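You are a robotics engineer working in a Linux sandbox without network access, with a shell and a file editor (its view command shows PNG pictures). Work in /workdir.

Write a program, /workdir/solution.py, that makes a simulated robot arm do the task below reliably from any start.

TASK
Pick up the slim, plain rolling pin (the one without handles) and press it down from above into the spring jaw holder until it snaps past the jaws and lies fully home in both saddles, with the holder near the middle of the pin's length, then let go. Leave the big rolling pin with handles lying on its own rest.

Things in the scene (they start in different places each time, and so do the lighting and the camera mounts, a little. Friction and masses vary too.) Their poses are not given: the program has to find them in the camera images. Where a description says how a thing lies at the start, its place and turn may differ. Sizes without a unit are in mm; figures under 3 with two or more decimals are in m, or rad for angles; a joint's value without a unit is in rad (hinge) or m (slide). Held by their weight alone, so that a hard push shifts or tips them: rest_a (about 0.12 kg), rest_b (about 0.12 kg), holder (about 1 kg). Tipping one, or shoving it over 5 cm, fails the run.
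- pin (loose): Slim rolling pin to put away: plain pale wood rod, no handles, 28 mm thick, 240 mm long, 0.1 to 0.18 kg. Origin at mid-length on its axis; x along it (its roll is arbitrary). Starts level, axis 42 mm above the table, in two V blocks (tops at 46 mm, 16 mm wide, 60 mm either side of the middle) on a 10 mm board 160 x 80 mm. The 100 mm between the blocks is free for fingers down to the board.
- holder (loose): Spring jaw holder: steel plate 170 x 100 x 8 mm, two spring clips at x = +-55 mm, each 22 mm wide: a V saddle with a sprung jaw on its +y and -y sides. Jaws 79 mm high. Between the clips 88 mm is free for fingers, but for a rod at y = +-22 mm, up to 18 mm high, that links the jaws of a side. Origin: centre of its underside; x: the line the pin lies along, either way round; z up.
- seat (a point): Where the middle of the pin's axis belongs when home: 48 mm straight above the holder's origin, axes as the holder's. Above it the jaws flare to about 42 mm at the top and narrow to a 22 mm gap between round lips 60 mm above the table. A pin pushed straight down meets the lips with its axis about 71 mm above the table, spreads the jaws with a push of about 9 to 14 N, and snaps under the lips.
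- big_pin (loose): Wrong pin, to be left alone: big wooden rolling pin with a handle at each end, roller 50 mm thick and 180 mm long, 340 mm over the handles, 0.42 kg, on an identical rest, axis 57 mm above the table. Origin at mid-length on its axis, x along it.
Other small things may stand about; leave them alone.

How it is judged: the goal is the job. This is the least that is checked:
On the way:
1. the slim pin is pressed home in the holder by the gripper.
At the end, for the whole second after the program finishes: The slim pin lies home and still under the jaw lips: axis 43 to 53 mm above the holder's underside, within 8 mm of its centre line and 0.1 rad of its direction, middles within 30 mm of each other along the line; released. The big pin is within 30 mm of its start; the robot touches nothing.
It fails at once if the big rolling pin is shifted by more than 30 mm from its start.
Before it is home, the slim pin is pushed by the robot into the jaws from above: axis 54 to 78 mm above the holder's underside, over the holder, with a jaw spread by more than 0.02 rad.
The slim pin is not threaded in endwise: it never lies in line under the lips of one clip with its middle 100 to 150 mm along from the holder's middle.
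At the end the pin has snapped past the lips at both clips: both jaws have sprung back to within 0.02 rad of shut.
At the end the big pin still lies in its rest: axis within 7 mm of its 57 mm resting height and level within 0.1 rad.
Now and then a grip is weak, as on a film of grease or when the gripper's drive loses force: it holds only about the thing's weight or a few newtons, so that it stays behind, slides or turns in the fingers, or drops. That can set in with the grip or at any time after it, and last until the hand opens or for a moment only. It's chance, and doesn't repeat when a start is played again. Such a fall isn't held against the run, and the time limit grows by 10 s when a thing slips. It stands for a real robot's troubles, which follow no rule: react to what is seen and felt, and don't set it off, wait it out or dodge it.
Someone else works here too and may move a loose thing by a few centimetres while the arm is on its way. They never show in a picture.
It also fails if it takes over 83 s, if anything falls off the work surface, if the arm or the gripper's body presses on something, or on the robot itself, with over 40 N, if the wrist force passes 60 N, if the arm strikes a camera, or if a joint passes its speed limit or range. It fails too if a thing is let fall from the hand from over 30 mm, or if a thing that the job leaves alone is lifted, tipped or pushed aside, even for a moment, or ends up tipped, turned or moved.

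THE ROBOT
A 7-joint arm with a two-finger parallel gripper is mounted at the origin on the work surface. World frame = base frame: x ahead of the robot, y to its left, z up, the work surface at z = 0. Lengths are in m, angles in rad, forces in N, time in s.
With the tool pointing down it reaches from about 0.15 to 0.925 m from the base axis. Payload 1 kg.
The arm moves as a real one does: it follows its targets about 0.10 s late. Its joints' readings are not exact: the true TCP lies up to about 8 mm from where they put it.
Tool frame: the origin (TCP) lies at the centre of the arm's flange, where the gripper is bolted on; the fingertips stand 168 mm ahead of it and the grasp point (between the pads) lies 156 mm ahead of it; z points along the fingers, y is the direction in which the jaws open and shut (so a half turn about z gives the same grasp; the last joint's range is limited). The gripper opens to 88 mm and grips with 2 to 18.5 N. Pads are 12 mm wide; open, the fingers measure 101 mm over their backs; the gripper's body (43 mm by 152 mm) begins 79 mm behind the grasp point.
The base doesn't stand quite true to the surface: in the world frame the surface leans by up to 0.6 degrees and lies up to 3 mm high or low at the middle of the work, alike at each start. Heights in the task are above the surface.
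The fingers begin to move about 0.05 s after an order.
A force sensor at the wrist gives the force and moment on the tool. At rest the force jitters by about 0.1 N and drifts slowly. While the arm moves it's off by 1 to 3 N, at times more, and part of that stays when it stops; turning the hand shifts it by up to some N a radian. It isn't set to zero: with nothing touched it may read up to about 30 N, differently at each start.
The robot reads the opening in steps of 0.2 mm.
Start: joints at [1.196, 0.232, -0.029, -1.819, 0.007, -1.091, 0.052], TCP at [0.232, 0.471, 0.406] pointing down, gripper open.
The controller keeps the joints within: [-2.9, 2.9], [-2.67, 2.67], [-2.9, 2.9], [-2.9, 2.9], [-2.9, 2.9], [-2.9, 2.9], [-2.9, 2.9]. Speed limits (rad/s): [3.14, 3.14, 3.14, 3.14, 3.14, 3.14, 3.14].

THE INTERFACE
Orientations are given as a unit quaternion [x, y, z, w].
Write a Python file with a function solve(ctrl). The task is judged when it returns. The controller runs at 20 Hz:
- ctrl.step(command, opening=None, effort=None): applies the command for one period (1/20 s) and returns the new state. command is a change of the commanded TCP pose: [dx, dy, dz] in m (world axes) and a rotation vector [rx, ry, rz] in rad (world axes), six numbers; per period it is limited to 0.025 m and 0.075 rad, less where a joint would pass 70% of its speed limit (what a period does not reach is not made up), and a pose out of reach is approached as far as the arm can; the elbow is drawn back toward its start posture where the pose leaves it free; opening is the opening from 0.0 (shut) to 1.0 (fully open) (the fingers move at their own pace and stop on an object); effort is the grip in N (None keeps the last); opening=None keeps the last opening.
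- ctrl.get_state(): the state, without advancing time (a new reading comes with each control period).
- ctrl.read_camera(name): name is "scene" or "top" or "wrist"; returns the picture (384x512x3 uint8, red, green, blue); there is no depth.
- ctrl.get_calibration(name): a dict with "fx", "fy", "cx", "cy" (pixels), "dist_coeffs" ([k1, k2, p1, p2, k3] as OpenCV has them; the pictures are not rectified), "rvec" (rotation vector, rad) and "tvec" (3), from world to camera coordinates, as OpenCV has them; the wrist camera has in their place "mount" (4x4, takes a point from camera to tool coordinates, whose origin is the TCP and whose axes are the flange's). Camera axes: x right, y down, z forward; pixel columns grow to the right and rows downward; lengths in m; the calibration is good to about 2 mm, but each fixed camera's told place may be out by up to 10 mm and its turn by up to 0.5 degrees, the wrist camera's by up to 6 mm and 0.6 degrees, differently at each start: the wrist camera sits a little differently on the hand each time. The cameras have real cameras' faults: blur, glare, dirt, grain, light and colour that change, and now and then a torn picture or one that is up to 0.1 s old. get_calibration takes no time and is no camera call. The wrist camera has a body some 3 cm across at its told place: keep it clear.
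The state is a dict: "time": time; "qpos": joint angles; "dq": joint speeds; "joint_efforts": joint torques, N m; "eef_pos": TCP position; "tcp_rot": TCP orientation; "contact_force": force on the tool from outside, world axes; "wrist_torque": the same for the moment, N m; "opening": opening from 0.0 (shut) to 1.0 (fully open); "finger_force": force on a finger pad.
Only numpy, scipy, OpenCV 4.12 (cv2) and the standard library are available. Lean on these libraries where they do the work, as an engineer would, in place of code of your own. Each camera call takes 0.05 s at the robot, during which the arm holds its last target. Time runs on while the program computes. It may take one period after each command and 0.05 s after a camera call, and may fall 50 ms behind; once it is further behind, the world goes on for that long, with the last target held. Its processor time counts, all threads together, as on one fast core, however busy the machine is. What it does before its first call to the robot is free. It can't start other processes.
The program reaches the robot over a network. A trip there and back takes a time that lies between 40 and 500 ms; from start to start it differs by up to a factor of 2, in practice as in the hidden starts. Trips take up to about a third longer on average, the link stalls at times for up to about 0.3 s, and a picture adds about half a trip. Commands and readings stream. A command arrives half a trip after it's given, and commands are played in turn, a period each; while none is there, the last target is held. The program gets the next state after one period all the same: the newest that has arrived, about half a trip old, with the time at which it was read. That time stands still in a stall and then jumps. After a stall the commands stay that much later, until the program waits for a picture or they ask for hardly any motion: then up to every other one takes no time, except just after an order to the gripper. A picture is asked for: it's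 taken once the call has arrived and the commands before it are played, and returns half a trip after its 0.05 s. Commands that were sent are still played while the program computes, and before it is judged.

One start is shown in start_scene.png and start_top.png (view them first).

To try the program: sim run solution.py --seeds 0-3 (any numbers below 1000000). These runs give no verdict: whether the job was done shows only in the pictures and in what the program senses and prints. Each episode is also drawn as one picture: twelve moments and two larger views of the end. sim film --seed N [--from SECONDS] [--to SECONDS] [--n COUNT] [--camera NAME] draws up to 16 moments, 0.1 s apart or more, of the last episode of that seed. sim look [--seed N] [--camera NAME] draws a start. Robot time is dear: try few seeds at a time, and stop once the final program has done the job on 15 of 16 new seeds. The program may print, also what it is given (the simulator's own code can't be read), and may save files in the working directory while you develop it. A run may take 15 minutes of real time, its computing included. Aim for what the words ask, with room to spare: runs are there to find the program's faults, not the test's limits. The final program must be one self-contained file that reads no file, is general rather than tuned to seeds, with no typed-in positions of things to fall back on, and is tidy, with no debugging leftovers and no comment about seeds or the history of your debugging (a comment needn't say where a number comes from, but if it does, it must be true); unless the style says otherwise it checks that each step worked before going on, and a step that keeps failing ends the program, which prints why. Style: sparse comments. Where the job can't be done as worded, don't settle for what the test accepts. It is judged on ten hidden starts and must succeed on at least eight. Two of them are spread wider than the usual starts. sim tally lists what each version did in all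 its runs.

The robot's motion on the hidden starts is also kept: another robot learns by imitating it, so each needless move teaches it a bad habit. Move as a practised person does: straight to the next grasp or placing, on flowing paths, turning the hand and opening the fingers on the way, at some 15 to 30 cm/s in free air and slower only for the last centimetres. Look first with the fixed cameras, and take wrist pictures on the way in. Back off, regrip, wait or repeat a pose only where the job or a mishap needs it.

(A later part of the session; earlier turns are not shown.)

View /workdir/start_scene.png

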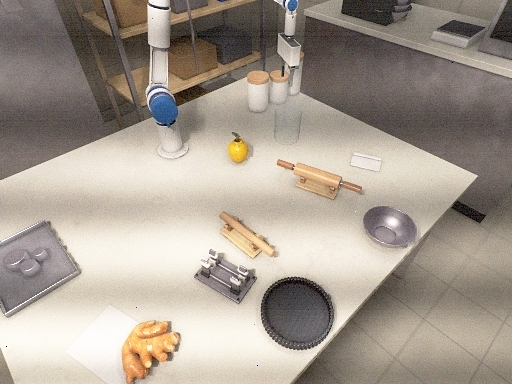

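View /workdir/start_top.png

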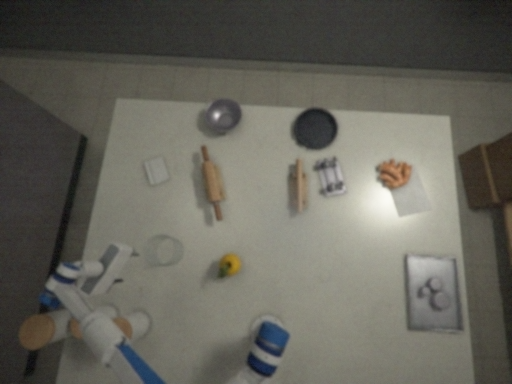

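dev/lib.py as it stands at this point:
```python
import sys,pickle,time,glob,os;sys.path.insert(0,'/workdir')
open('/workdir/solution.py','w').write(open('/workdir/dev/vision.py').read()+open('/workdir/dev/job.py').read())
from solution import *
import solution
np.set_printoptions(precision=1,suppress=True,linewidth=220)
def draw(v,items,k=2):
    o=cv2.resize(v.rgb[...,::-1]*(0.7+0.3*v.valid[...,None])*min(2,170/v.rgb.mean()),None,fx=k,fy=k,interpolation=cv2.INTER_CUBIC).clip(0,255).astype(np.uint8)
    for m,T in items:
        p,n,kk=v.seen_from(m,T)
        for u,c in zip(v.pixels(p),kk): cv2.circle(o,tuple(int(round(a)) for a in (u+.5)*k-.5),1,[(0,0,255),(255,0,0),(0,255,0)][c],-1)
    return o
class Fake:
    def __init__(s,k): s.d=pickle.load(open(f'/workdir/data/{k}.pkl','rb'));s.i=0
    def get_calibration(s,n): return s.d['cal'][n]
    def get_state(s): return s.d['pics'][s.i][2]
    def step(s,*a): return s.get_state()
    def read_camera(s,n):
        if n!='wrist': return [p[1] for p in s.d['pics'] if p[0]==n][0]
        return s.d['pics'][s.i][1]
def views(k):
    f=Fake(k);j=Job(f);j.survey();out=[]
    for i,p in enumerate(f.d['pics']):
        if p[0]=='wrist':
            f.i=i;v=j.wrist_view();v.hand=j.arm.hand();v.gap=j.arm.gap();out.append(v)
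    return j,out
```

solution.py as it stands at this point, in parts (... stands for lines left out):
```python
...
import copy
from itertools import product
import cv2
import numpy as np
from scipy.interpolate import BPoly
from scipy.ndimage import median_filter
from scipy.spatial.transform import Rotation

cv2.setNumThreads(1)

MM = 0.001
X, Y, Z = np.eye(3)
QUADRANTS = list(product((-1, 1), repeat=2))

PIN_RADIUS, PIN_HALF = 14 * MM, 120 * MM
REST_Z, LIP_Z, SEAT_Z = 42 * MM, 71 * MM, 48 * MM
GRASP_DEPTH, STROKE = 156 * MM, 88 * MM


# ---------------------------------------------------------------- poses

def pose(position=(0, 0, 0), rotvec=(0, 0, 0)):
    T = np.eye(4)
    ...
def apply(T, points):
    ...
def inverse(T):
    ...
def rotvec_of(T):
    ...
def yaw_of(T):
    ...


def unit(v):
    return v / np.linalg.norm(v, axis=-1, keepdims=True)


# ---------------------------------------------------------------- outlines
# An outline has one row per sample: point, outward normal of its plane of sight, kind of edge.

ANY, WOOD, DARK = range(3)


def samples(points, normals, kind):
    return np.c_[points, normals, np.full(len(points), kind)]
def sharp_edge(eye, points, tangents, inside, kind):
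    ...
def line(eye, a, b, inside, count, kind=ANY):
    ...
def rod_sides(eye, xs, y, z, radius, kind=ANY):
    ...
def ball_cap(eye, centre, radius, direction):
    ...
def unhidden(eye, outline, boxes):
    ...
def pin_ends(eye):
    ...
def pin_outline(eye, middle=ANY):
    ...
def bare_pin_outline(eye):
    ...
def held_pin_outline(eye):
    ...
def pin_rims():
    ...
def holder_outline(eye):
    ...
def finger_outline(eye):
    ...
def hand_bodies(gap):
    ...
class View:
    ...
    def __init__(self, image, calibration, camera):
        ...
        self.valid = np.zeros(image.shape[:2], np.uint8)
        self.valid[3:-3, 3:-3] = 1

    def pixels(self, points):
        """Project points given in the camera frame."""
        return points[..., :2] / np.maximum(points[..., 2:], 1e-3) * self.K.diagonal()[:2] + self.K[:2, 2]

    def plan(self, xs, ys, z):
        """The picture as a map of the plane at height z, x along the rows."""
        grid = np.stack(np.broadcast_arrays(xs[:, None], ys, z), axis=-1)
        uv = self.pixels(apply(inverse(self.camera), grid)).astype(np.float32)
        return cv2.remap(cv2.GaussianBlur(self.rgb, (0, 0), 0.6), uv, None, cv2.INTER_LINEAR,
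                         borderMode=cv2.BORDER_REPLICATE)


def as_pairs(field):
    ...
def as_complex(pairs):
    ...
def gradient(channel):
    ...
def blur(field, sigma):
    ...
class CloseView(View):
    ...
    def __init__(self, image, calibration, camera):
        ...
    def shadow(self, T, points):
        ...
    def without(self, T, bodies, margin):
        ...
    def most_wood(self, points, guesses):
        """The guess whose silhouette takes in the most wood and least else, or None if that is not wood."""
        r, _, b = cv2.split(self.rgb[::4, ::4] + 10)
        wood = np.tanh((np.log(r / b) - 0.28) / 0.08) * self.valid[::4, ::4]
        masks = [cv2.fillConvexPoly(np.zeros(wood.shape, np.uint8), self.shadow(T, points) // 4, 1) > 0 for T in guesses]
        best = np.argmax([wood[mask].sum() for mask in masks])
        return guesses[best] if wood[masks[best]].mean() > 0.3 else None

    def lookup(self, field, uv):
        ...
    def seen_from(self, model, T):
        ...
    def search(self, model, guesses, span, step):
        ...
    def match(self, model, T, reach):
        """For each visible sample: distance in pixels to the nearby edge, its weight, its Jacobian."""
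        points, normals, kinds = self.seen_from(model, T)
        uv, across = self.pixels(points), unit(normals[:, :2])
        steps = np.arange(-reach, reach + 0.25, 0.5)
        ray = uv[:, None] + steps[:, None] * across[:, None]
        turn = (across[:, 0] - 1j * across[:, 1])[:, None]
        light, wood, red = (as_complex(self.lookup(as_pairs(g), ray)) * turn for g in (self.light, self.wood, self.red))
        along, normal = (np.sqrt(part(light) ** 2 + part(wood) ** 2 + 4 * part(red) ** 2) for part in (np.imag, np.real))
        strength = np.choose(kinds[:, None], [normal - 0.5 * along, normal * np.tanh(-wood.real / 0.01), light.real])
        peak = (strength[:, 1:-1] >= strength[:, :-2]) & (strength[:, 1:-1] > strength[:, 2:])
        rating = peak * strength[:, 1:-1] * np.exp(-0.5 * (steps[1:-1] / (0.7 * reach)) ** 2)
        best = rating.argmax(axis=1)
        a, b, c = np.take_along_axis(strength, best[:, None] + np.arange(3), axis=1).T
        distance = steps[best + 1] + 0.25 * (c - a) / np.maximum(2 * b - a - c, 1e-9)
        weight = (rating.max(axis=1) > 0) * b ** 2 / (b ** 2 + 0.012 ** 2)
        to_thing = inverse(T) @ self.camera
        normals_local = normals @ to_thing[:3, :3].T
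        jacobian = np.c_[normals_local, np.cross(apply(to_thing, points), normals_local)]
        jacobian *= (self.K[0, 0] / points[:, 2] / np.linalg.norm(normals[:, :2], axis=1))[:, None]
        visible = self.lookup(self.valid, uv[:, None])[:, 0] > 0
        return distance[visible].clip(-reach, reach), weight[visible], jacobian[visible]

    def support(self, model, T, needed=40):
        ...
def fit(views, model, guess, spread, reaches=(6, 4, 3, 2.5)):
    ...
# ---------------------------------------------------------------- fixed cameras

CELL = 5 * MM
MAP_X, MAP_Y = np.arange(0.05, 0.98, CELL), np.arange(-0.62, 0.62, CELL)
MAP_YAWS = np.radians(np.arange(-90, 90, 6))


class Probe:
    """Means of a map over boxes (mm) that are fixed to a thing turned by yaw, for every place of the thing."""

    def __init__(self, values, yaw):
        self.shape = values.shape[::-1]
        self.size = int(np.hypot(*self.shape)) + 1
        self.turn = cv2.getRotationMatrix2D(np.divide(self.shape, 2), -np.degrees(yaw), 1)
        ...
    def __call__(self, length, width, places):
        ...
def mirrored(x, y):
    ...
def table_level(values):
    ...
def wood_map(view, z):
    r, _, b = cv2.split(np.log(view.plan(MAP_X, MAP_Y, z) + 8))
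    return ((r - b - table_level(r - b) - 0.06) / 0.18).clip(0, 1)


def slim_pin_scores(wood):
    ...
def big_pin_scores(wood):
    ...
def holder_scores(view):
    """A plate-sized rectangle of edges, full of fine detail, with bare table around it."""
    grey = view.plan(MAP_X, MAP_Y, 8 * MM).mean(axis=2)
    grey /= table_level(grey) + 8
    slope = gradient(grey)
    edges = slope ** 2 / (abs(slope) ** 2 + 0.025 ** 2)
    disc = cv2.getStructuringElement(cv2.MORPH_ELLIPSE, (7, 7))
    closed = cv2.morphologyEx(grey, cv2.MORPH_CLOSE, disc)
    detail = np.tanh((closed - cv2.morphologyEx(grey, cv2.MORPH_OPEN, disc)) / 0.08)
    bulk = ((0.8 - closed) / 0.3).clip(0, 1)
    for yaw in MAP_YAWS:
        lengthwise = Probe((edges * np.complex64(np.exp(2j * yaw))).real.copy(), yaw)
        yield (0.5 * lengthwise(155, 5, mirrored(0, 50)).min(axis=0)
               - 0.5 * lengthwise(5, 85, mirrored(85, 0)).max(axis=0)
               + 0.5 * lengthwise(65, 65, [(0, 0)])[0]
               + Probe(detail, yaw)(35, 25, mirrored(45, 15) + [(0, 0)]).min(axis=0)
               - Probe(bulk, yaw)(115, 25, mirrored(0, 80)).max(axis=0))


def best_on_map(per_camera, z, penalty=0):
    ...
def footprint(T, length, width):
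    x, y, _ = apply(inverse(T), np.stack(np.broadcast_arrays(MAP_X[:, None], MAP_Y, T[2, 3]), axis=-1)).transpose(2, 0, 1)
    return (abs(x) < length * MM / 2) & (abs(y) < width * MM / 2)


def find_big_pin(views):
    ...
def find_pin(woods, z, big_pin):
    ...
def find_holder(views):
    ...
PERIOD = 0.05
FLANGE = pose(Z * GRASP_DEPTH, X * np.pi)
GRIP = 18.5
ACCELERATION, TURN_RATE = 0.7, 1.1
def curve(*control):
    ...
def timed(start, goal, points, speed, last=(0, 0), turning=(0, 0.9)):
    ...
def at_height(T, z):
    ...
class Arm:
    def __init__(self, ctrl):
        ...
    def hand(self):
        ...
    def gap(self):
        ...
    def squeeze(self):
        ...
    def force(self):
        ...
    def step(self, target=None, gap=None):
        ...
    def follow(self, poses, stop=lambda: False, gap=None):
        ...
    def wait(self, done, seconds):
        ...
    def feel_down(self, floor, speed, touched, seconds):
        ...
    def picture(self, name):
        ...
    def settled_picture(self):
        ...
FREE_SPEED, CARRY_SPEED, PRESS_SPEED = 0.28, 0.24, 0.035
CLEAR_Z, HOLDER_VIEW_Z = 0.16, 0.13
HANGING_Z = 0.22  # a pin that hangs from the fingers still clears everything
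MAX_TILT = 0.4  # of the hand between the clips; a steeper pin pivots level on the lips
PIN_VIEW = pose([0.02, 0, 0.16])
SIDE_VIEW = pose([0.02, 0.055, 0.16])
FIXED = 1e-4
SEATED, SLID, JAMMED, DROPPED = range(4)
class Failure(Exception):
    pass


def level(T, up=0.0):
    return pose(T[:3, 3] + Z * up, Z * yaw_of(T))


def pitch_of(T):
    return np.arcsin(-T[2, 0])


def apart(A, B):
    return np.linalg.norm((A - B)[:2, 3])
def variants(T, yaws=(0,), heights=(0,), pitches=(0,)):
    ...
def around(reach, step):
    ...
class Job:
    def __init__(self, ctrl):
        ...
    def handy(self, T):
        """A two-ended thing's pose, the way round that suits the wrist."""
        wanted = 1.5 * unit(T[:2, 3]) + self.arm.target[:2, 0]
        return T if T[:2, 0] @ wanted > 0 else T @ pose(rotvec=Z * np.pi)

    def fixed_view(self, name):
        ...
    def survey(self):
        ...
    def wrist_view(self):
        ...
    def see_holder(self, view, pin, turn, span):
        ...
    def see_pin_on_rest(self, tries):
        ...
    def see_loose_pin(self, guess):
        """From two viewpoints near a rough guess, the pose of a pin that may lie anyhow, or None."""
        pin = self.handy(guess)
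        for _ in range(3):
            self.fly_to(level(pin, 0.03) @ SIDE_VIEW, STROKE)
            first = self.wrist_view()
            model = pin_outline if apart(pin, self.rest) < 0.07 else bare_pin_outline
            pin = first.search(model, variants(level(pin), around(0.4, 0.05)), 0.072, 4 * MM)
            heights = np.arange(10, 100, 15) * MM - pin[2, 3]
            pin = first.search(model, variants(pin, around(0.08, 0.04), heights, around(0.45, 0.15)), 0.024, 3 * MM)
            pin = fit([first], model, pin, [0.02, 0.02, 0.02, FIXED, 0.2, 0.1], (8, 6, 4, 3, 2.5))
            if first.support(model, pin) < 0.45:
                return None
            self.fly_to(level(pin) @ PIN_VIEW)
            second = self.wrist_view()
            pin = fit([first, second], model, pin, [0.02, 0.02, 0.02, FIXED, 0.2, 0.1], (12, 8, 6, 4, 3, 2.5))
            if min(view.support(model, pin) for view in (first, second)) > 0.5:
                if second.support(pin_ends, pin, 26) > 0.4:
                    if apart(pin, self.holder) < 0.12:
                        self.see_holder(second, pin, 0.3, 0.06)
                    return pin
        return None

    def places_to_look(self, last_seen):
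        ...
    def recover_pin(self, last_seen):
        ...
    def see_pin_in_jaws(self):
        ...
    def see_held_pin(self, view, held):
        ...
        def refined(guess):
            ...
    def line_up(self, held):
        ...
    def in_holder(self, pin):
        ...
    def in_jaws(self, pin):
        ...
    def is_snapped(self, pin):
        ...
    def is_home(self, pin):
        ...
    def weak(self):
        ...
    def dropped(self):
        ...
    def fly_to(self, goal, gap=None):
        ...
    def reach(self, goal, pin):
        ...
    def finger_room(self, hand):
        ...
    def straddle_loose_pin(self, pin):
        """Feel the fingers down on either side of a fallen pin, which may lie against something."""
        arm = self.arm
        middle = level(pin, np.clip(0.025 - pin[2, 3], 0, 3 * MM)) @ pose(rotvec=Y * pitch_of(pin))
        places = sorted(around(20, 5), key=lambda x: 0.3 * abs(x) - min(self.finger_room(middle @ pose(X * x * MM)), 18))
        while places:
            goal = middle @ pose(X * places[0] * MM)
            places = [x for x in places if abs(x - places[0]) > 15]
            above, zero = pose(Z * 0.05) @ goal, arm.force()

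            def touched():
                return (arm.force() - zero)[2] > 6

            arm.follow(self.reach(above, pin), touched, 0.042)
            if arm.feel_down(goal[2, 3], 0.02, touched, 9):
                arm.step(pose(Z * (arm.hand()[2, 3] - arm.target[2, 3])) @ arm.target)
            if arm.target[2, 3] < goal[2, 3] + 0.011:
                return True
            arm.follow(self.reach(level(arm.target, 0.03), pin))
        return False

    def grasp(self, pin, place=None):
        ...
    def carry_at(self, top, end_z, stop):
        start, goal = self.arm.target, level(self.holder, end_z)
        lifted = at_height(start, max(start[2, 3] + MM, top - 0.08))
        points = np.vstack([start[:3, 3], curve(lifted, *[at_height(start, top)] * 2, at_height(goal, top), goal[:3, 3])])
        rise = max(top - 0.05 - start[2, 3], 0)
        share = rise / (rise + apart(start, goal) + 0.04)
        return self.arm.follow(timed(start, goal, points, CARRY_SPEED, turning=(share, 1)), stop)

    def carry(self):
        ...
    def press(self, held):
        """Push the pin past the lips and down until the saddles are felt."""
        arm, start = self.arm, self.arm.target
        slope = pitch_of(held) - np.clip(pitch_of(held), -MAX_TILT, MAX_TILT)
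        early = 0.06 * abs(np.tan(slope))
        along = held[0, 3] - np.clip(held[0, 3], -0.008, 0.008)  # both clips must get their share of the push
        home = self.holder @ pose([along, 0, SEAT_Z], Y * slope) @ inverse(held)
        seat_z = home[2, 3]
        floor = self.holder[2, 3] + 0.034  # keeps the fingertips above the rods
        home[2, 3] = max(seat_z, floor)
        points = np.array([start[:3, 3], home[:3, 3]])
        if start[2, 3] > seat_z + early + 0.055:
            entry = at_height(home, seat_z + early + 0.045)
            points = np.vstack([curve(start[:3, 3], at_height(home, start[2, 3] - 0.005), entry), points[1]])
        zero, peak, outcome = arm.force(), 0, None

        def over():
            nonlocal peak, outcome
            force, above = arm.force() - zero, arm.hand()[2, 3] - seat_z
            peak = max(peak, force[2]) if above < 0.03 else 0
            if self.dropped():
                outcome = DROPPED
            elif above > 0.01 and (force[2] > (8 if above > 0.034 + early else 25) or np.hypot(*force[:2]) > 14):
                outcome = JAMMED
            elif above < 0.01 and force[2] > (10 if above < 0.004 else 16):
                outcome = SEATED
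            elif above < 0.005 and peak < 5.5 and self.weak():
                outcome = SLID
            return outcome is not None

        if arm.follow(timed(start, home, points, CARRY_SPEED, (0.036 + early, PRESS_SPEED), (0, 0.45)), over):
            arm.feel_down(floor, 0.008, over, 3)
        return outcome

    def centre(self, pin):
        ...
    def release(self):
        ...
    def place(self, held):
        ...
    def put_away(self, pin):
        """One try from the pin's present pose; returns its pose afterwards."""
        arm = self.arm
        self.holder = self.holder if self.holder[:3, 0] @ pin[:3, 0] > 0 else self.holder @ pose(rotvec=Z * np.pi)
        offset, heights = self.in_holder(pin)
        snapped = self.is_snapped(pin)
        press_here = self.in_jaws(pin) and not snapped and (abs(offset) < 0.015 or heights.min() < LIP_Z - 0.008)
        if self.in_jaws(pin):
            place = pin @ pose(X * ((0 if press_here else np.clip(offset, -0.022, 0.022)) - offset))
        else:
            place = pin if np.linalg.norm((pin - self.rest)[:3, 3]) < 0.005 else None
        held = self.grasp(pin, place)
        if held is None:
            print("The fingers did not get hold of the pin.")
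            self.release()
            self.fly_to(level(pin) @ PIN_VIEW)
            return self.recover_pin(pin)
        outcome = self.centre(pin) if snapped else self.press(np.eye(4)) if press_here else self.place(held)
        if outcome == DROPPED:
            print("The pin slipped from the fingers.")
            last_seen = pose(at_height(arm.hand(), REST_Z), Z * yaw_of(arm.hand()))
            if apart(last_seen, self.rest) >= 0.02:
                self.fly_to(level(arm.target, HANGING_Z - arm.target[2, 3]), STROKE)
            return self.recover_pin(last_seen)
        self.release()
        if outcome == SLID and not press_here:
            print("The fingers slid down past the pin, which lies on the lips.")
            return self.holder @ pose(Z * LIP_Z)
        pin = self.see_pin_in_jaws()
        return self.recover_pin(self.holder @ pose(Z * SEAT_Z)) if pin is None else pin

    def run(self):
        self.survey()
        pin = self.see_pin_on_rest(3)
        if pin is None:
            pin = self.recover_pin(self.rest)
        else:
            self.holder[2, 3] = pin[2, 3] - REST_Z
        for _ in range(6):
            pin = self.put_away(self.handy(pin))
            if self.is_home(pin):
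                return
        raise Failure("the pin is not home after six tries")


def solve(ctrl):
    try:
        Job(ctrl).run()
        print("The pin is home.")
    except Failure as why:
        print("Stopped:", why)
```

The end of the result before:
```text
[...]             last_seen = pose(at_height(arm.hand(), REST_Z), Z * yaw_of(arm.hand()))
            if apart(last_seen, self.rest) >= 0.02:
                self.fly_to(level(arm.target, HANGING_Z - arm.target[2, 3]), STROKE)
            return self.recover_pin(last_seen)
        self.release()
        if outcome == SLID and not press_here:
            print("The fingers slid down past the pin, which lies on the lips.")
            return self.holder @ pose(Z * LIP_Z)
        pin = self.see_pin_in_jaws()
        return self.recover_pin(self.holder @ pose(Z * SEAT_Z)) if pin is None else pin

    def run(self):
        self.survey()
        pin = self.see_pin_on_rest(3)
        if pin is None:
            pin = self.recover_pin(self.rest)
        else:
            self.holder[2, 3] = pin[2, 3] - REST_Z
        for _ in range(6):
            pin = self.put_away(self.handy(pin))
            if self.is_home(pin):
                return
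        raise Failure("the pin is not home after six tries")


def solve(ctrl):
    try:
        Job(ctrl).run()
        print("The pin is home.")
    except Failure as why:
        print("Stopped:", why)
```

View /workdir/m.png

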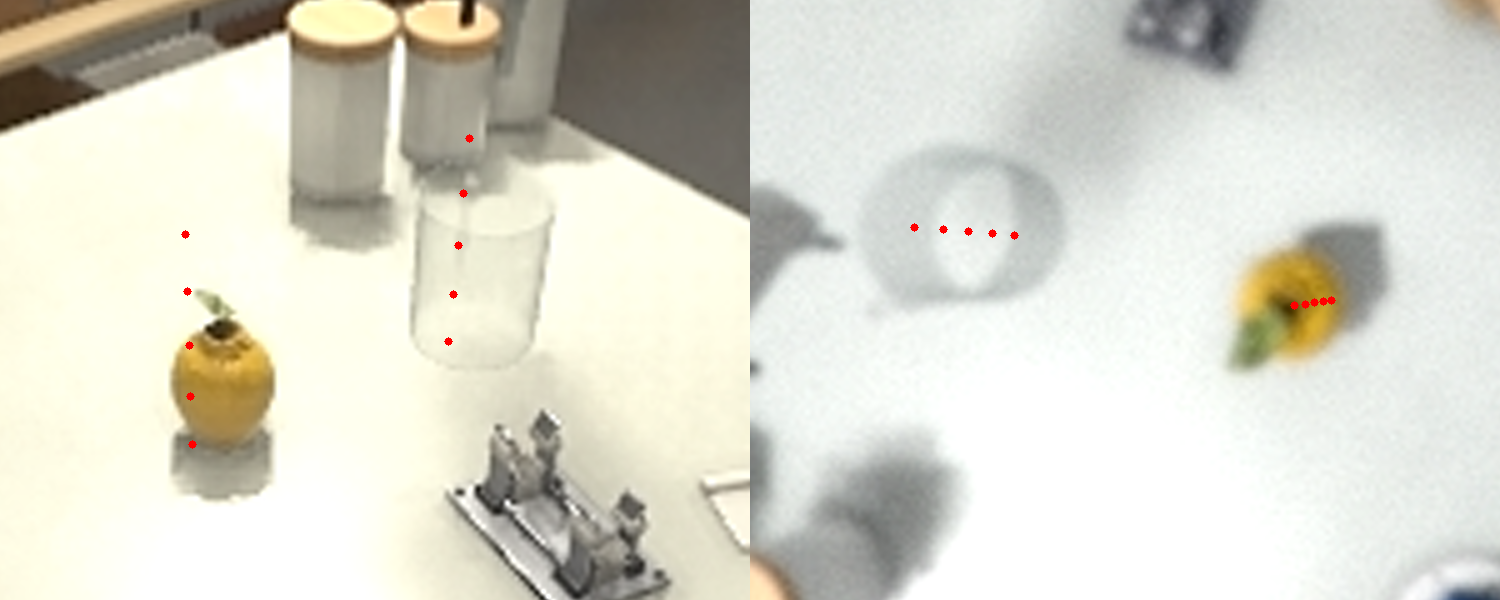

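```bash
cd /workdir; python3 - <<'E'
def rep(x,y):
    global s
    assert x in s,x; s=s.replace(x,y)
s=open('dev/vision.py').read()
rep("PIN_RADIUS, PIN_HALF = 14 * MM, 120 * MM\n","")
rep("REST_Z, LIP_Z, SEAT_Z = 42 * MM, 71 * MM, 48 * MM","REST_Z, LIP_Z, SEAT_Z = 42 * MM, 71 * MM, 48 * MM  # heights of the pin's axis")
rep("# An outline has one row per sample: point, outward normal of its plane of sight, kind of edge.","# In mm, in the thing's own frame, as seen from the eye.\n# One row per sample: point, outward normal of its plane of sight, kind of edge.")
rep('''        masks = [cv2.fillConvexPoly(np.zeros(wood.shape, np.uint8), self.shadow(T, points) // 4, 1) > 0 for T in guesses]
''','''        blank = np.zeros(wood.shape, np.uint8)
        masks = [cv2.fillConvexPoly(blank.copy(), self.shadow(T, points) // 4, 1) > 0 for T in guesses]
''')
rep('''        along, normal = (np.sqrt(part(light) ** 2 + part(wood) ** 2 + 4 * part(red) ** 2) for part in (np.imag, np.real))
''','''        along, normal = (np.sqrt(part(light) ** 2 + part(wood) ** 2 + 4 * part(red) ** 2)
                         for part in (np.imag, np.real))
''')
rep('''    x, y, _ = apply(inverse(T), np.stack(np.broadcast_arrays(MAP_X[:, None], MAP_Y, T[2, 3]), axis=-1)).transpose(2, 0, 1)
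    return (abs(x) < length * MM / 2) & (abs(y) < width * MM / 2)
''','''    local = abs(apply(inverse(T), map_points(T[2, 3]))) / MM
    return (local[..., 0] < length / 2) & (local[..., 1] < width / 2)
''')
rep('''    def plan(self, xs, ys, z):''','''    def plan(self, z):''')
rep('''        grid = np.stack(np.broadcast_arrays(xs[:, None], ys, z), axis=-1)
''','');rep("apply(inverse(self.camera), grid)","apply(inverse(self.camera), map_points(z))")
s=s.replace("plan(MAP_X, MAP_Y, ","plan(")
rep('''class Probe:''','''def map_points(z):
    return np.stack(np.broadcast_arrays(MAP_X[:, None], MAP_Y, z), axis=-1)


class Probe:''')
open('dev/vision.py','w').write(s)
s=open('dev/job.py').read()
rep('''        self.holder = self.holder if self.holder[:3, 0] @ pin[:3, 0] > 0 else self.holder @ pose(rotvec=Z * np.pi)
''','''        self.holder = facing(self.holder, pin[:2, 0])
''')
rep('''        wanted = 1.5 * unit(T[:2, 3]) + self.arm.target[:2, 0]
        return T if T[:2, 0] @ wanted > 0 else T @ pose(rotvec=Z * np.pi)
''','''        return facing(T, 1.5 * unit(T[:2, 3]) + self.arm.target[:2, 0])
''')
rep('''def pitch_of(T):''','''def facing(T, direction):
    return T if T[:2, 0] @ direction > 0 else T @ pose(rotvec=Z * np.pi)


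def pitch_of(T):''')
rep('''        outcome = self.centre(pin) if snapped else self.press(np.eye(4)) if press_here else self.place(held)
''','''        if snapped:
            self.centre(pin)
            outcome = SEATED
        elif press_here:
            outcome = self.press(np.eye(4))
        else:
            outcome = self.place(held)
''')
rep('''            if min(view.support(model, pin) for view in (first, second)) > 0.5:
                if second.support(pin_ends, pin, 26) > 0.4:
                    if apart(pin, self.holder) < 0.12:
                        self.see_holder(second, pin, 0.3, 0.06)
                    return pin
''','''            agreed = min(view.support(model, pin) for view in (first, second)) > 0.5
            if agreed and second.support(pin_ends, pin, 26) > 0.4:
                if apart(pin, self.holder) < 0.12:
                    self.see_holder(second, pin, 0.3, 0.06)
                return pin
''')
rep('''        places = sorted(around(20, 5), key=lambda x: 0.3 * abs(x) - min(self.finger_room(middle @ pose(X * x * MM)), 18))
''','''        room = {x: min(self.finger_room(middle @ pose(X * x * MM)), 18) for x in range(-20, 21, 5)}
        places = sorted(room, key=lambda x: 0.3 * abs(x) - room[x])
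''')
rep('''        points = np.vstack([start[:3, 3], curve(lifted, *[at_height(start, top)] * 2, at_height(goal, top), goal[:3, 3])])
''','''        corner = at_height(start, top)
        points = np.vstack([start[:3, 3], curve(lifted, corner, corner, at_height(goal, top), goal[:3, 3])])
''')
rep('''        """Push the pin past the lips and down until the saddles are felt."""''','''        """Push the pin past the lips and down until the saddles are felt; None if nothing clear is felt."""''')
rep('''            if self.is_home(pin):
                return
''','''            if self.is_home(pin):
                offset, heights = self.in_holder(pin)
                print(f"The pin is home: axis {heights[0] / MM:.0f} and {heights[1] / MM:.0f} mm high at the clips, "
                      f"{abs(offset) / MM:.0f} mm off the middle.")
                return
''')
rep('''        print("The pin is home.")
''','')
open('dev/job.py','w').write(s)
E
cat dev/vision.py dev/job.py > solution.py; awk 'length>120' solution.py; wc -l solution.py; sed -n '/^# -* arm/,/def see_loose_pin/p' solution.py; sim run solution.py --seeds 100-107 | tee final1.txt
```

```text
980 solution.py
# ---------------------------------------------------------------- arm
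# The hand frame lies at the grasp point, x along a held pin, z up the fingers.

PERIOD = 0.05
FLANGE = pose(Z * GRASP_DEPTH, X * np.pi)
GRIP = 18.5
ACCELERATION, TURN_RATE = 0.7, 1.1


def curve(*control):
    return BPoly(np.array(control)[:, None], [0, 1])(np.linspace(0, 1, 100))


def timed(start, goal, points, speed, last=(0, 0), turning=(0, 0.9)):
    """Hand poses, one per period, along the points; last = (length, speed) of a slow final stretch."""
    length = np.r_[0, np.cumsum(np.linalg.norm(np.diff(points, axis=0), axis=1) + 1e-9)]
    along = np.linspace(0, length[-1], 200)
    points = np.array([np.interp(along, length, column) for column in points.T]).T
    share = np.interp(along / along[-1], turning, [0, 1])
    turns = np.outer(share ** 2 * (3 - 2 * share), rotvec_of(goal @ inverse(start)))
    way = np.maximum(along[1], np.linalg.norm(np.diff(turns, axis=0), axis=1) * speed / TURN_RATE)
    bend = np.linalg.norm(np.diff(points, 2, axis=0), axis=1) / way[1:] ** 2
    limit = np.r_[0, np.sqrt(2 * ACCELERATION / (bend + 1e-6)).clip(0.04, speed), 0]
    slow = along > along[-1] - last[0]
    limit[slow] = np.minimum(limit[slow], last[1])
    way = np.r_[0, np.cumsum(way)]
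    pace = np.sqrt(np.min(limit ** 2 + 2 * ACCELERATION * abs(way[:, None] - way), axis=1))
    times = np.r_[0, np.cumsum(2 * np.diff(way) / (pace[1:] + pace[:-1]))]
    ticks = np.arange(-PERIOD, times[-1] + 3 * PERIOD, PERIOD)
    track = np.array([np.convolve(np.interp(ticks, times, column), [0.25, 0.5, 0.25], "valid")
                      for column in np.c_[points, turns].T]).T
    poses = np.tile(np.eye(4), (len(track), 1, 1))
    poses[:, :3, :3] = Rotation.from_rotvec(track[:, 3:]).as_matrix() @ start[:3, :3]
    poses[:, :3, 3] = track[:, :3]
    return poses


def at_height(T, z):
    return np.array([*T[:2, 3], z])


class Arm:
    def __init__(self, ctrl):
        self.ctrl = ctrl
        self.states = [ctrl.get_state()]
        self.target = self.hand()

    def hand(self):
        state = self.states[-1]
        return pose(state["eef_pos"], Rotation.from_quat(state["tcp_rot"]).as_rotvec()) @ inverse(FLANGE)

    def gap(self):
        return self.states[-1]["opening"] * STROKE

    def squeeze(self):
        return self.states[-1]["finger_force"]

    def force(self):
        return np.mean([state["contact_force"] for state in self.states[-2:]], axis=0)

    def step(self, target=None, gap=None):
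        target = self.target if target is None else target
        before, after = self.target @ FLANGE, target @ FLANGE
        command = np.r_[after[:3, 3] - before[:3, 3], rotvec_of(after @ inverse(before))]
        self.states.append(self.ctrl.step(command, None if gap is None else gap / STROKE, GRIP))
        self.target = target

    def follow(self, poses, stop=lambda: False, gap=None):
        """Run along the poses; if stop() calls for it, brake and return False."""
        for i, target in enumerate(poses):
            self.step(target, None if i else gap)
            if stop():
                stride = target[:3, 3] - poses[max(i - 1, 0)][:3, 3]
                for share in (0.75, 0.5, 0.25) * int(np.linalg.norm(stride) > 3 * MM):
                    self.step(pose(stride * share) @ self.target)
                return False
        return True

    def wait(self, done, seconds):
        for _ in range(round(seconds / PERIOD)):
            if done():
                return True
            self.step()
        return done()

    def feel_down(self, floor, speed, touched, seconds):
        """Sink until touched() or the floor, never far ahead of the delayed readings."""
        for _ in range(round(seconds / PERIOD)):
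            z, measured = self.target[2, 3], self.hand()[2, 3]
            if touched():
                return True
            if z <= floor + 1e-6 and measured < floor + MM:
                break
            self.step(pose(-Z * np.clip(z - max(floor, measured - 5 * MM), 0, speed * PERIOD)) @ self.target)
        return False

    def picture(self, name):
        image = self.ctrl.read_camera(name)
        self.states.append(self.ctrl.get_state())
        return image

    def settled_picture(self):
        """A wrist picture and the hand pose at which it was taken."""
        for _ in range(2):
            self.step()
        image = self.picture("wrist")
        self.wait(lambda: np.abs(self.states[-1]["dq"]).max() < 0.04, 0.6)
        if np.linalg.norm((self.target - self.hand())[:3, 3]) > 3 * MM:
            self.target = self.hand()
        return image, self.hand()


# ---------------------------------------------------------------- job

FREE_SPEED, CARRY_SPEED, PRESS_SPEED = 0.28, 0.24, 0.035
CLEAR_Z, HOLDER_VIEW_Z = 0.16, 0.13
HANGING_Z = 0.22  # a pin that hangs from the fingers still clears everything
MAX_TILT = 0.4  # of the hand between the clips; a steeper pin pivots level on the lips
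PIN_VIEW = pose([0.02, 0, 0.16])
SIDE_VIEW = pose([0.02, 0.055, 0.16])
FIXED = 1e-4
SEATED, SLID, JAMMED, DROPPED = range(4)


class Failure(Exception):
    pass


def level(T, up=0.0):
    return pose(T[:3, 3] + Z * up, Z * yaw_of(T))


def facing(T, direction):
    return T if T[:2, 0] @ direction > 0 else T @ pose(rotvec=Z * np.pi)


def pitch_of(T):
    return np.arcsin(-T[2, 0])


def apart(A, B):
    return np.linalg.norm((A - B)[:2, 3])


def variants(T, yaws=(0,), heights=(0,), pitches=(0,)):
    return [pose(Z * z) @ T @ pose(rotvec=Z * yaw) @ pose(rotvec=Y * pitch)
            for yaw in yaws for z in heights for pitch in pitches]


def around(reach, step):
    return np.arange(-reach, reach + step / 2, step)


class Job:
    def __init__(self, ctrl):
        self.ctrl = ctrl
        self.arm = Arm(ctrl)
        self.lens = ctrl.get_calibration("wrist")
        self.mount = np.array(self.lens["mount"])
        self.mount_checked = False
        self.first_wood = {}
        self.big_pin = self.holder = self.rest = None

    # ---- seeing

    def handy(self, T):
        """A two-ended thing's pose, the way round that suits the wrist."""
        return facing(T, 1.5 * unit(T[:2, 3]) + self.arm.target[:2, 0])

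    def fixed_view(self, name):
        c = self.ctrl.get_calibration(name)
        return View(self.arm.picture(name), c, inverse(pose(c["tvec"], c["rvec"])))

    def survey(self):
        for strictness in (1, 0.9, 0.75):
            views = {name: self.fixed_view(name) for name in ("scene", "top")}
            self.first_wood = {name: wood_map(view, REST_Z) for name, view in views.items()}
            self.big_pin, _ = find_big_pin(views.values())
            self.rest, pin_score = find_pin(self.first_wood.values(), REST_Z, self.big_pin)
            self.holder, holder_score = find_holder(views.values())
            if pin_score > 0.6 * strictness and holder_score > 0.8 * strictness:
                return
        raise Failure("the fixed cameras do not show the slim pin and the holder")

    def wrist_view(self):
        """Take a wrist picture; the first that shows the open fingers well also corrects the camera's mount."""
        image, hand = self.arm.settled_picture()
        flange = hand @ FLANGE
        view = CloseView(image, self.lens, flange @ self.mount)
        if not self.mount_checked and self.arm.gap() > STROKE - MM:
            guess = view.search(finger_outline, variants(flange, heights=around(8 * MM, 2 * MM)), 8 * MM, MM)
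            fingers = fit([view], finger_outline, guess, [0.005, 0.005, 0.005, FIXED, FIXED, 0.005], (4, 3, 2.5))
            if view.support(finger_outline, fingers) > 0.55:
                self.mount, self.mount_checked = inverse(fingers) @ view.camera, True
                view.camera = flange @ self.mount
        view.valid[340:] = 0
        return view.without(flange, hand_bodies(self.arm.gap() / MM), 4)

    def see_holder(self, view, pin, turn, span):
        view = view.without(pin, [pin_rims()], 3)
        guess = view.search(holder_outline, variants(self.holder, around(turn, 0.05)), span, 3 * MM)
        guess = view.search(holder_outline, variants(guess, around(0.02, 0.02), around(0.004, 0.004)), 4 * MM, MM)
        holder = fit([view], holder_outline, guess, [0.01, 0.01, 0.004, 0.005, 0.005, 0.1], (4, 3, 2.5))
        if view.support(holder_outline, holder, 80) < 0.5:
            return False
        self.holder = level(holder)
        return True

    def see_pin_on_rest(self, tries):
        """From above the rest, the pose of the pin lying in it, or None."""
        for _ in range(tries):
            rest = self.handy(self.rest)
            self.fly_to(level(rest) @ PIN_VIEW, STROKE)
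            view = self.wrist_view()
            guess = view.search(pin_outline, variants(rest, around(0.28, 0.04)), 0.054, 3 * MM)
            pin = fit([view], pin_outline, guess, [0.01, 0.01, 0.005, FIXED, FIXED, 0.1])
            if view.support(pin_outline, pin) > 0.65 and abs(pin[2, 3] - rest[2, 3]) < 0.012:
                self.rest = pin
                if view.support(pin_ends, pin, 26) > 0.4:
                    return pin
        return None

    def see_loose_pin(self, guess):
seed 100: ran (18.43 s, 0.82 s of it while the program computed)
  peaks (forces smoothed over 0.04 s; joint_speed as a share of its limit): {'wrist_N': 12.75, 'joint_speed': 0.19}
  printed:
    The pin is home: axis 48 and 47 mm high at the clips, 3 mm off the middle.
seed 101: ran (17.17 s, 0.82 s of it while the program computed)
  peaks (forces smoothed over 0.04 s; joint_speed as a share of its limit): {'wrist_N': 14.9, 'joint_speed': 0.18}
  printed:
    The pin is home: axis 49 and 49 mm high at the clips, 1 mm off the middle.
seed 102: ran (16.68 s, 0.84 s of it while the program computed)
  peaks (forces smoothed over 0.04 s; joint_speed as a share of its limit): {'wrist_N': 20.73, 'joint_speed': 0.22}; upsets: ['holder was moved 26 mm at 8.6 s']
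  printed:
    The pin is home: axis 48 and 48 mm high at the clips, 2 mm off the middle.
seed 103: ran (15.68 s, 0.82 s of it while the program computed)
  peaks (forces smoothed over 0.04 s; joint_speed as a share of its limit): {'wrist_N': 10.82, 'joint_speed': 0.2}; upsets: ['holder was moved 18 mm at 8.4 s']
  printed:
    The pin is home: axis 47 and 48 mm high at the clips, 1 mm off the middle.
seed 104: ran (15.72 s, 0.81 s of it while the program computed)
  peaks (forces smoothed over 0.04 s; joint_speed as a share of its limit): {'wrist_N': 24.98, 'joint_speed': 0.2}
  printed:
    The pin is home: axis 50 and 49 mm high at the clips, 1 mm off the middle.
seed 105: ran (15.14 s, 0.82 s of it while the program computed)
  peaks (forces smoothed over 0.04 s; joint_speed as a share of its limit): {'wrist_N': 23.6, 'joint_speed': 0.2}; upsets: ['holder was moved 29 mm at 8.3 s']
  printed:
    The pin is home: axis 47 and 47 mm high at the clips, 5 mm off the middle.
seed 106: ran (17.42 s, 0.82 s of it while the program computed)
  peaks (forces smoothed over 0.04 s; joint_speed as a share of its limit): {'wrist_N': 11.26, 'joint_speed': 0.18}
  printed:
    The pin is home: axis 48 and 48 mm high at the clips, 0 mm off the middle.
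seed 107: ran (15.72 s, 0.83 s of it while the program computed)
  peaks (forces smoothed over 0.04 s; joint_speed as a share of its limit): {'wrist_N': 17.49, 'joint_speed': 0.19}
  printed:
    The pin is home: axis 49 and 49 mm high at the clips, 0 mm off the middle.
seed 100 drawn, picture: /workdir/pics/film_51_100.png
seed 101 drawn, picture: /workdir/pics/film_51_101.png
seed 102 drawn, picture: /workdir/pics/film_51_102.png
seed 103 drawn, picture: /workdir/pics/film_51_103.png
seed 104 drawn, picture: /workdir/pics/film_51_104.png
seed 105 drawn, picture: /workdir/pics/film_51_105.png
seed 106 drawn, picture: /workdir/pics/film_51_106.png
seed 107 drawn, picture: /workdir/pics/film_51_107.png
8 run
```

```bash
cd /workdir; sim run solution.py --seeds 108-115 | tee final2.txt | grep -v drawn; python3 - <<'E'
import cv2,glob,numpy as np
W=[];T=[]
for s in range(100,116):
    i=cv2.imread(sorted(glob.glob(f'pics/film_*_{s}.png'))[-1]);b=i[675:]
    W.append(b[20:430,310:530]);T.append(np.hstack([i[:225,:300],i[450:675,900:]]))
cv2.imwrite('m.png',np.vstack([np.hstack(W[:8]),np.hstack(W[8:])]))
T=[np.hstack([t[55:200,60:280],t[55:200,360:580]]) for t in T]
cv2.imwrite('m2.png',np.vstack([np.hstack(T[i*4:i*4+4]) for i in range(4)]))
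E
```

View /workdir/m.png

View /workdir/m2.png

```text
seed 108: ran (15.63 s, 0.82 s of it while the program computed)
  peaks (forces smoothed over 0.04 s; joint_speed as a share of its limit): {'wrist_N': 20.31, 'joint_speed': 0.27}; upsets: ['holder was moved 27 mm at 7.7 s']
  printed:
    The pin is home: axis 44 and 46 mm high at the clips, 0 mm off the middle.
seed 109: ran (18.17 s, 0.82 s of it while the program computed)
  peaks (forces smoothed over 0.04 s; joint_speed as a share of its limit): {'wrist_N': 17.56, 'joint_speed': 0.2}
  printed:
    The pin is home: axis 49 and 48 mm high at the clips, 0 mm off the middle.
seed 110: ran (15.21 s, 0.85 s of it while the program computed)
  peaks (forces smoothed over 0.04 s; joint_speed as a share of its limit): {'wrist_N': 12.7, 'joint_speed': 0.28}
  printed:
    The pin is home: axis 48 and 48 mm high at the clips, 2 mm off the middle.
seed 111: ran (18.46 s, 0.78 s of it while the program computed)
  peaks (forces smoothed over 0.04 s; joint_speed as a share of its limit): {'wrist_N': 10.66, 'joint_speed': 0.21}
  printed:
    The pin is home: axis 49 and 49 mm high at the clips, 2 mm off the middle.
seed 112: ran (16.85 s, 0.78 s of it while the program computed)
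  peaks (forces smoothed over 0.04 s; joint_speed as a share of its limit): {'wrist_N': 14.84, 'joint_speed': 0.18}
  printed:
    The pin is home: axis 45 and 46 mm high at the clips, 1 mm off the middle.
seed 113: ran (15.02 s, 0.79 s of it while the program computed)
  peaks (forces smoothed over 0.04 s; joint_speed as a share of its limit): {'wrist_N': 20.49, 'joint_speed': 0.35}
  printed:
    The pin is home: axis 48 and 47 mm high at the clips, 1 mm off the middle.
seed 114: ran (16.86 s, 0.82 s of it while the program computed)
  peaks (forces smoothed over 0.04 s; joint_speed as a share of its limit): {'wrist_N': 23.55, 'joint_speed': 0.23}
  printed:
    The pin is home: axis 46 and 47 mm high at the clips, 3 mm off the middle.
seed 115: ran (16.84 s, 0.79 s of it while the program computed)
  peaks (forces smoothed over 0.04 s; joint_speed as a share of its limit): {'wrist_N': 20.4, 'joint_speed': 0.26}
  printed:
    The pin is home: axis 45 and 47 mm high at the clips, 1 mm off the middle.
8 run
```

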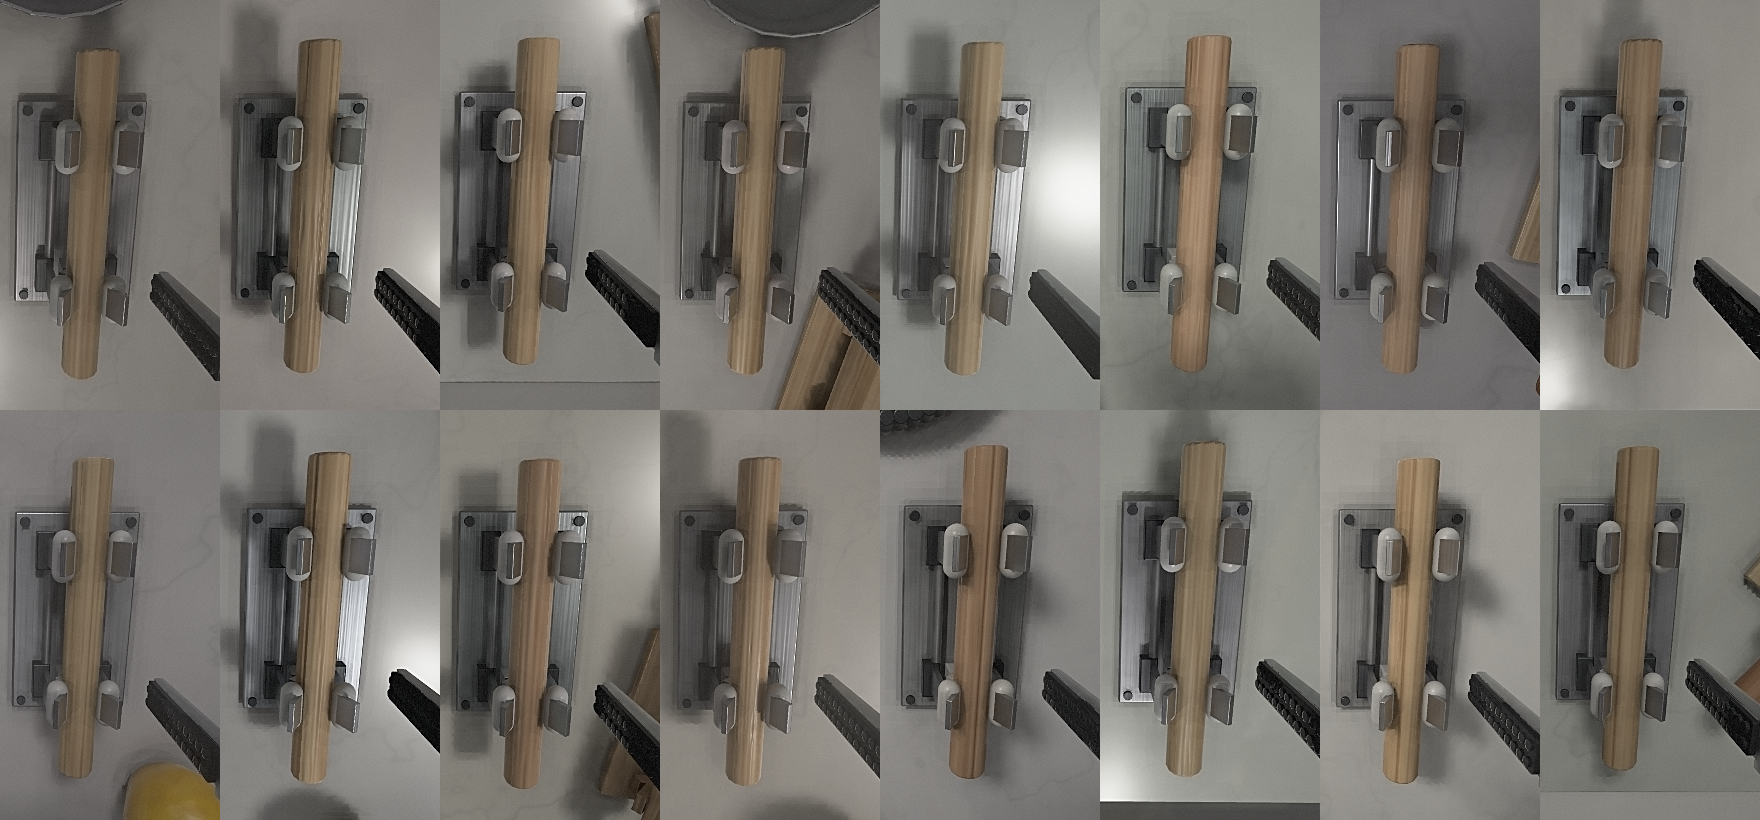

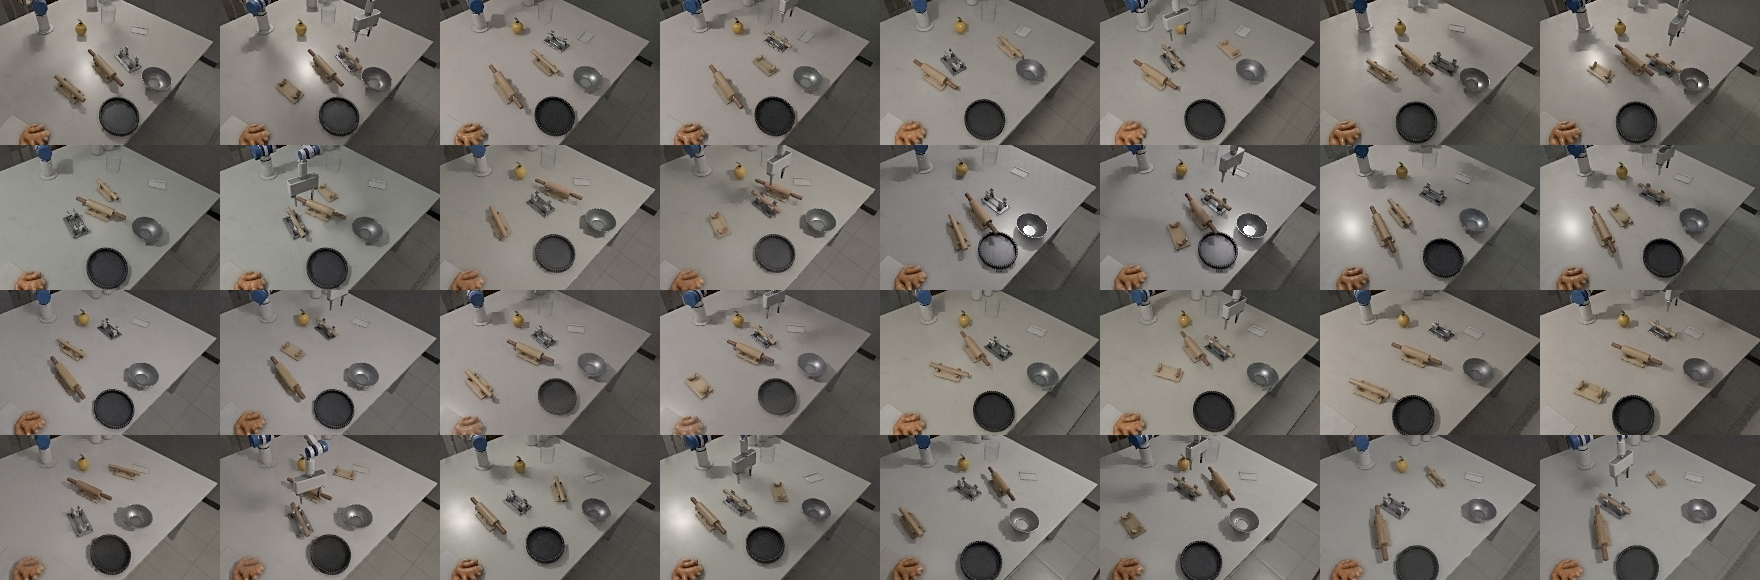

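```bash
cd /workdir && sim tally | tail -40; python -m py_compile solution.py && wc -l solution.py; cat dev/vision.py dev/job.py | cmp - solution.py && echo same; grep -n -i -E "seed|debug|imwrite|open\(" solution.py
```

```text
versions 1-4: 17 runs
version 5, dev/rec.py: 6 runs, on seeds 4-9; peak wrist force 27 N, highest fall 2 mm, largest shift of a thing to be left alone 1 mm
version 6, dev/rec.py: 6 runs, on seeds 10-15; peak wrist force 29 N, highest fall 0 mm, largest shift of a thing to be left alone 2 mm
version 7, dev/rec.py: 1 runs, on seeds 16; peak wrist force 7 N, highest fall 0 mm, largest shift of a thing to be left alone 0 mm
version 8, dev/rec.py: 4 runs, on seeds 17-20; peak wrist force 34 N, highest fall 109 mm, largest shift of a thing to be left alone 35 mm
version 9, dev/rec.py: 1 runs, on seeds 21; peak wrist force 4 N, highest fall 0 mm, largest shift of a thing to be left alone 331 mm
version 10, dev/rec.py: 1 runs, on seeds 22; peak wrist force 42 N, highest fall 0 mm, largest shift of a thing to be left alone 0 mm
version 11, dev/rec.py: 3 runs, on seeds 23-25; peak wrist force 26 N, highest fall 86 mm, largest shift of a thing to be left alone 78 mm
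version 12, dev/rec.py: 1 runs, on seeds 21; peak wrist force 14 N, highest fall 0 mm, largest shift of a thing to be left alone 0 mm
version 13, dev/rec.py: 1 runs, on seeds 26; peak wrist force 19 N, highest fall 0 mm, largest shift of a thing to be left alone 1 mm
version 14, dev/rec.py: 1 runs, on seeds 24; peak wrist force 19 N, highest fall 25 mm, largest shift of a thing to be left alone 2 mm
version 15, dev/rec.py: 1 runs, on seeds 21; peak wrist force 16 N, highest fall 0 mm, largest shift of a thing to be left alone 0 mm
version 16, solution.py as it stands: 16 runs, on seeds 100-115; peak wrist force 25 N, highest fall 0 mm, largest shift of a thing to be left alone 2 mm
980 solution.py
same
```

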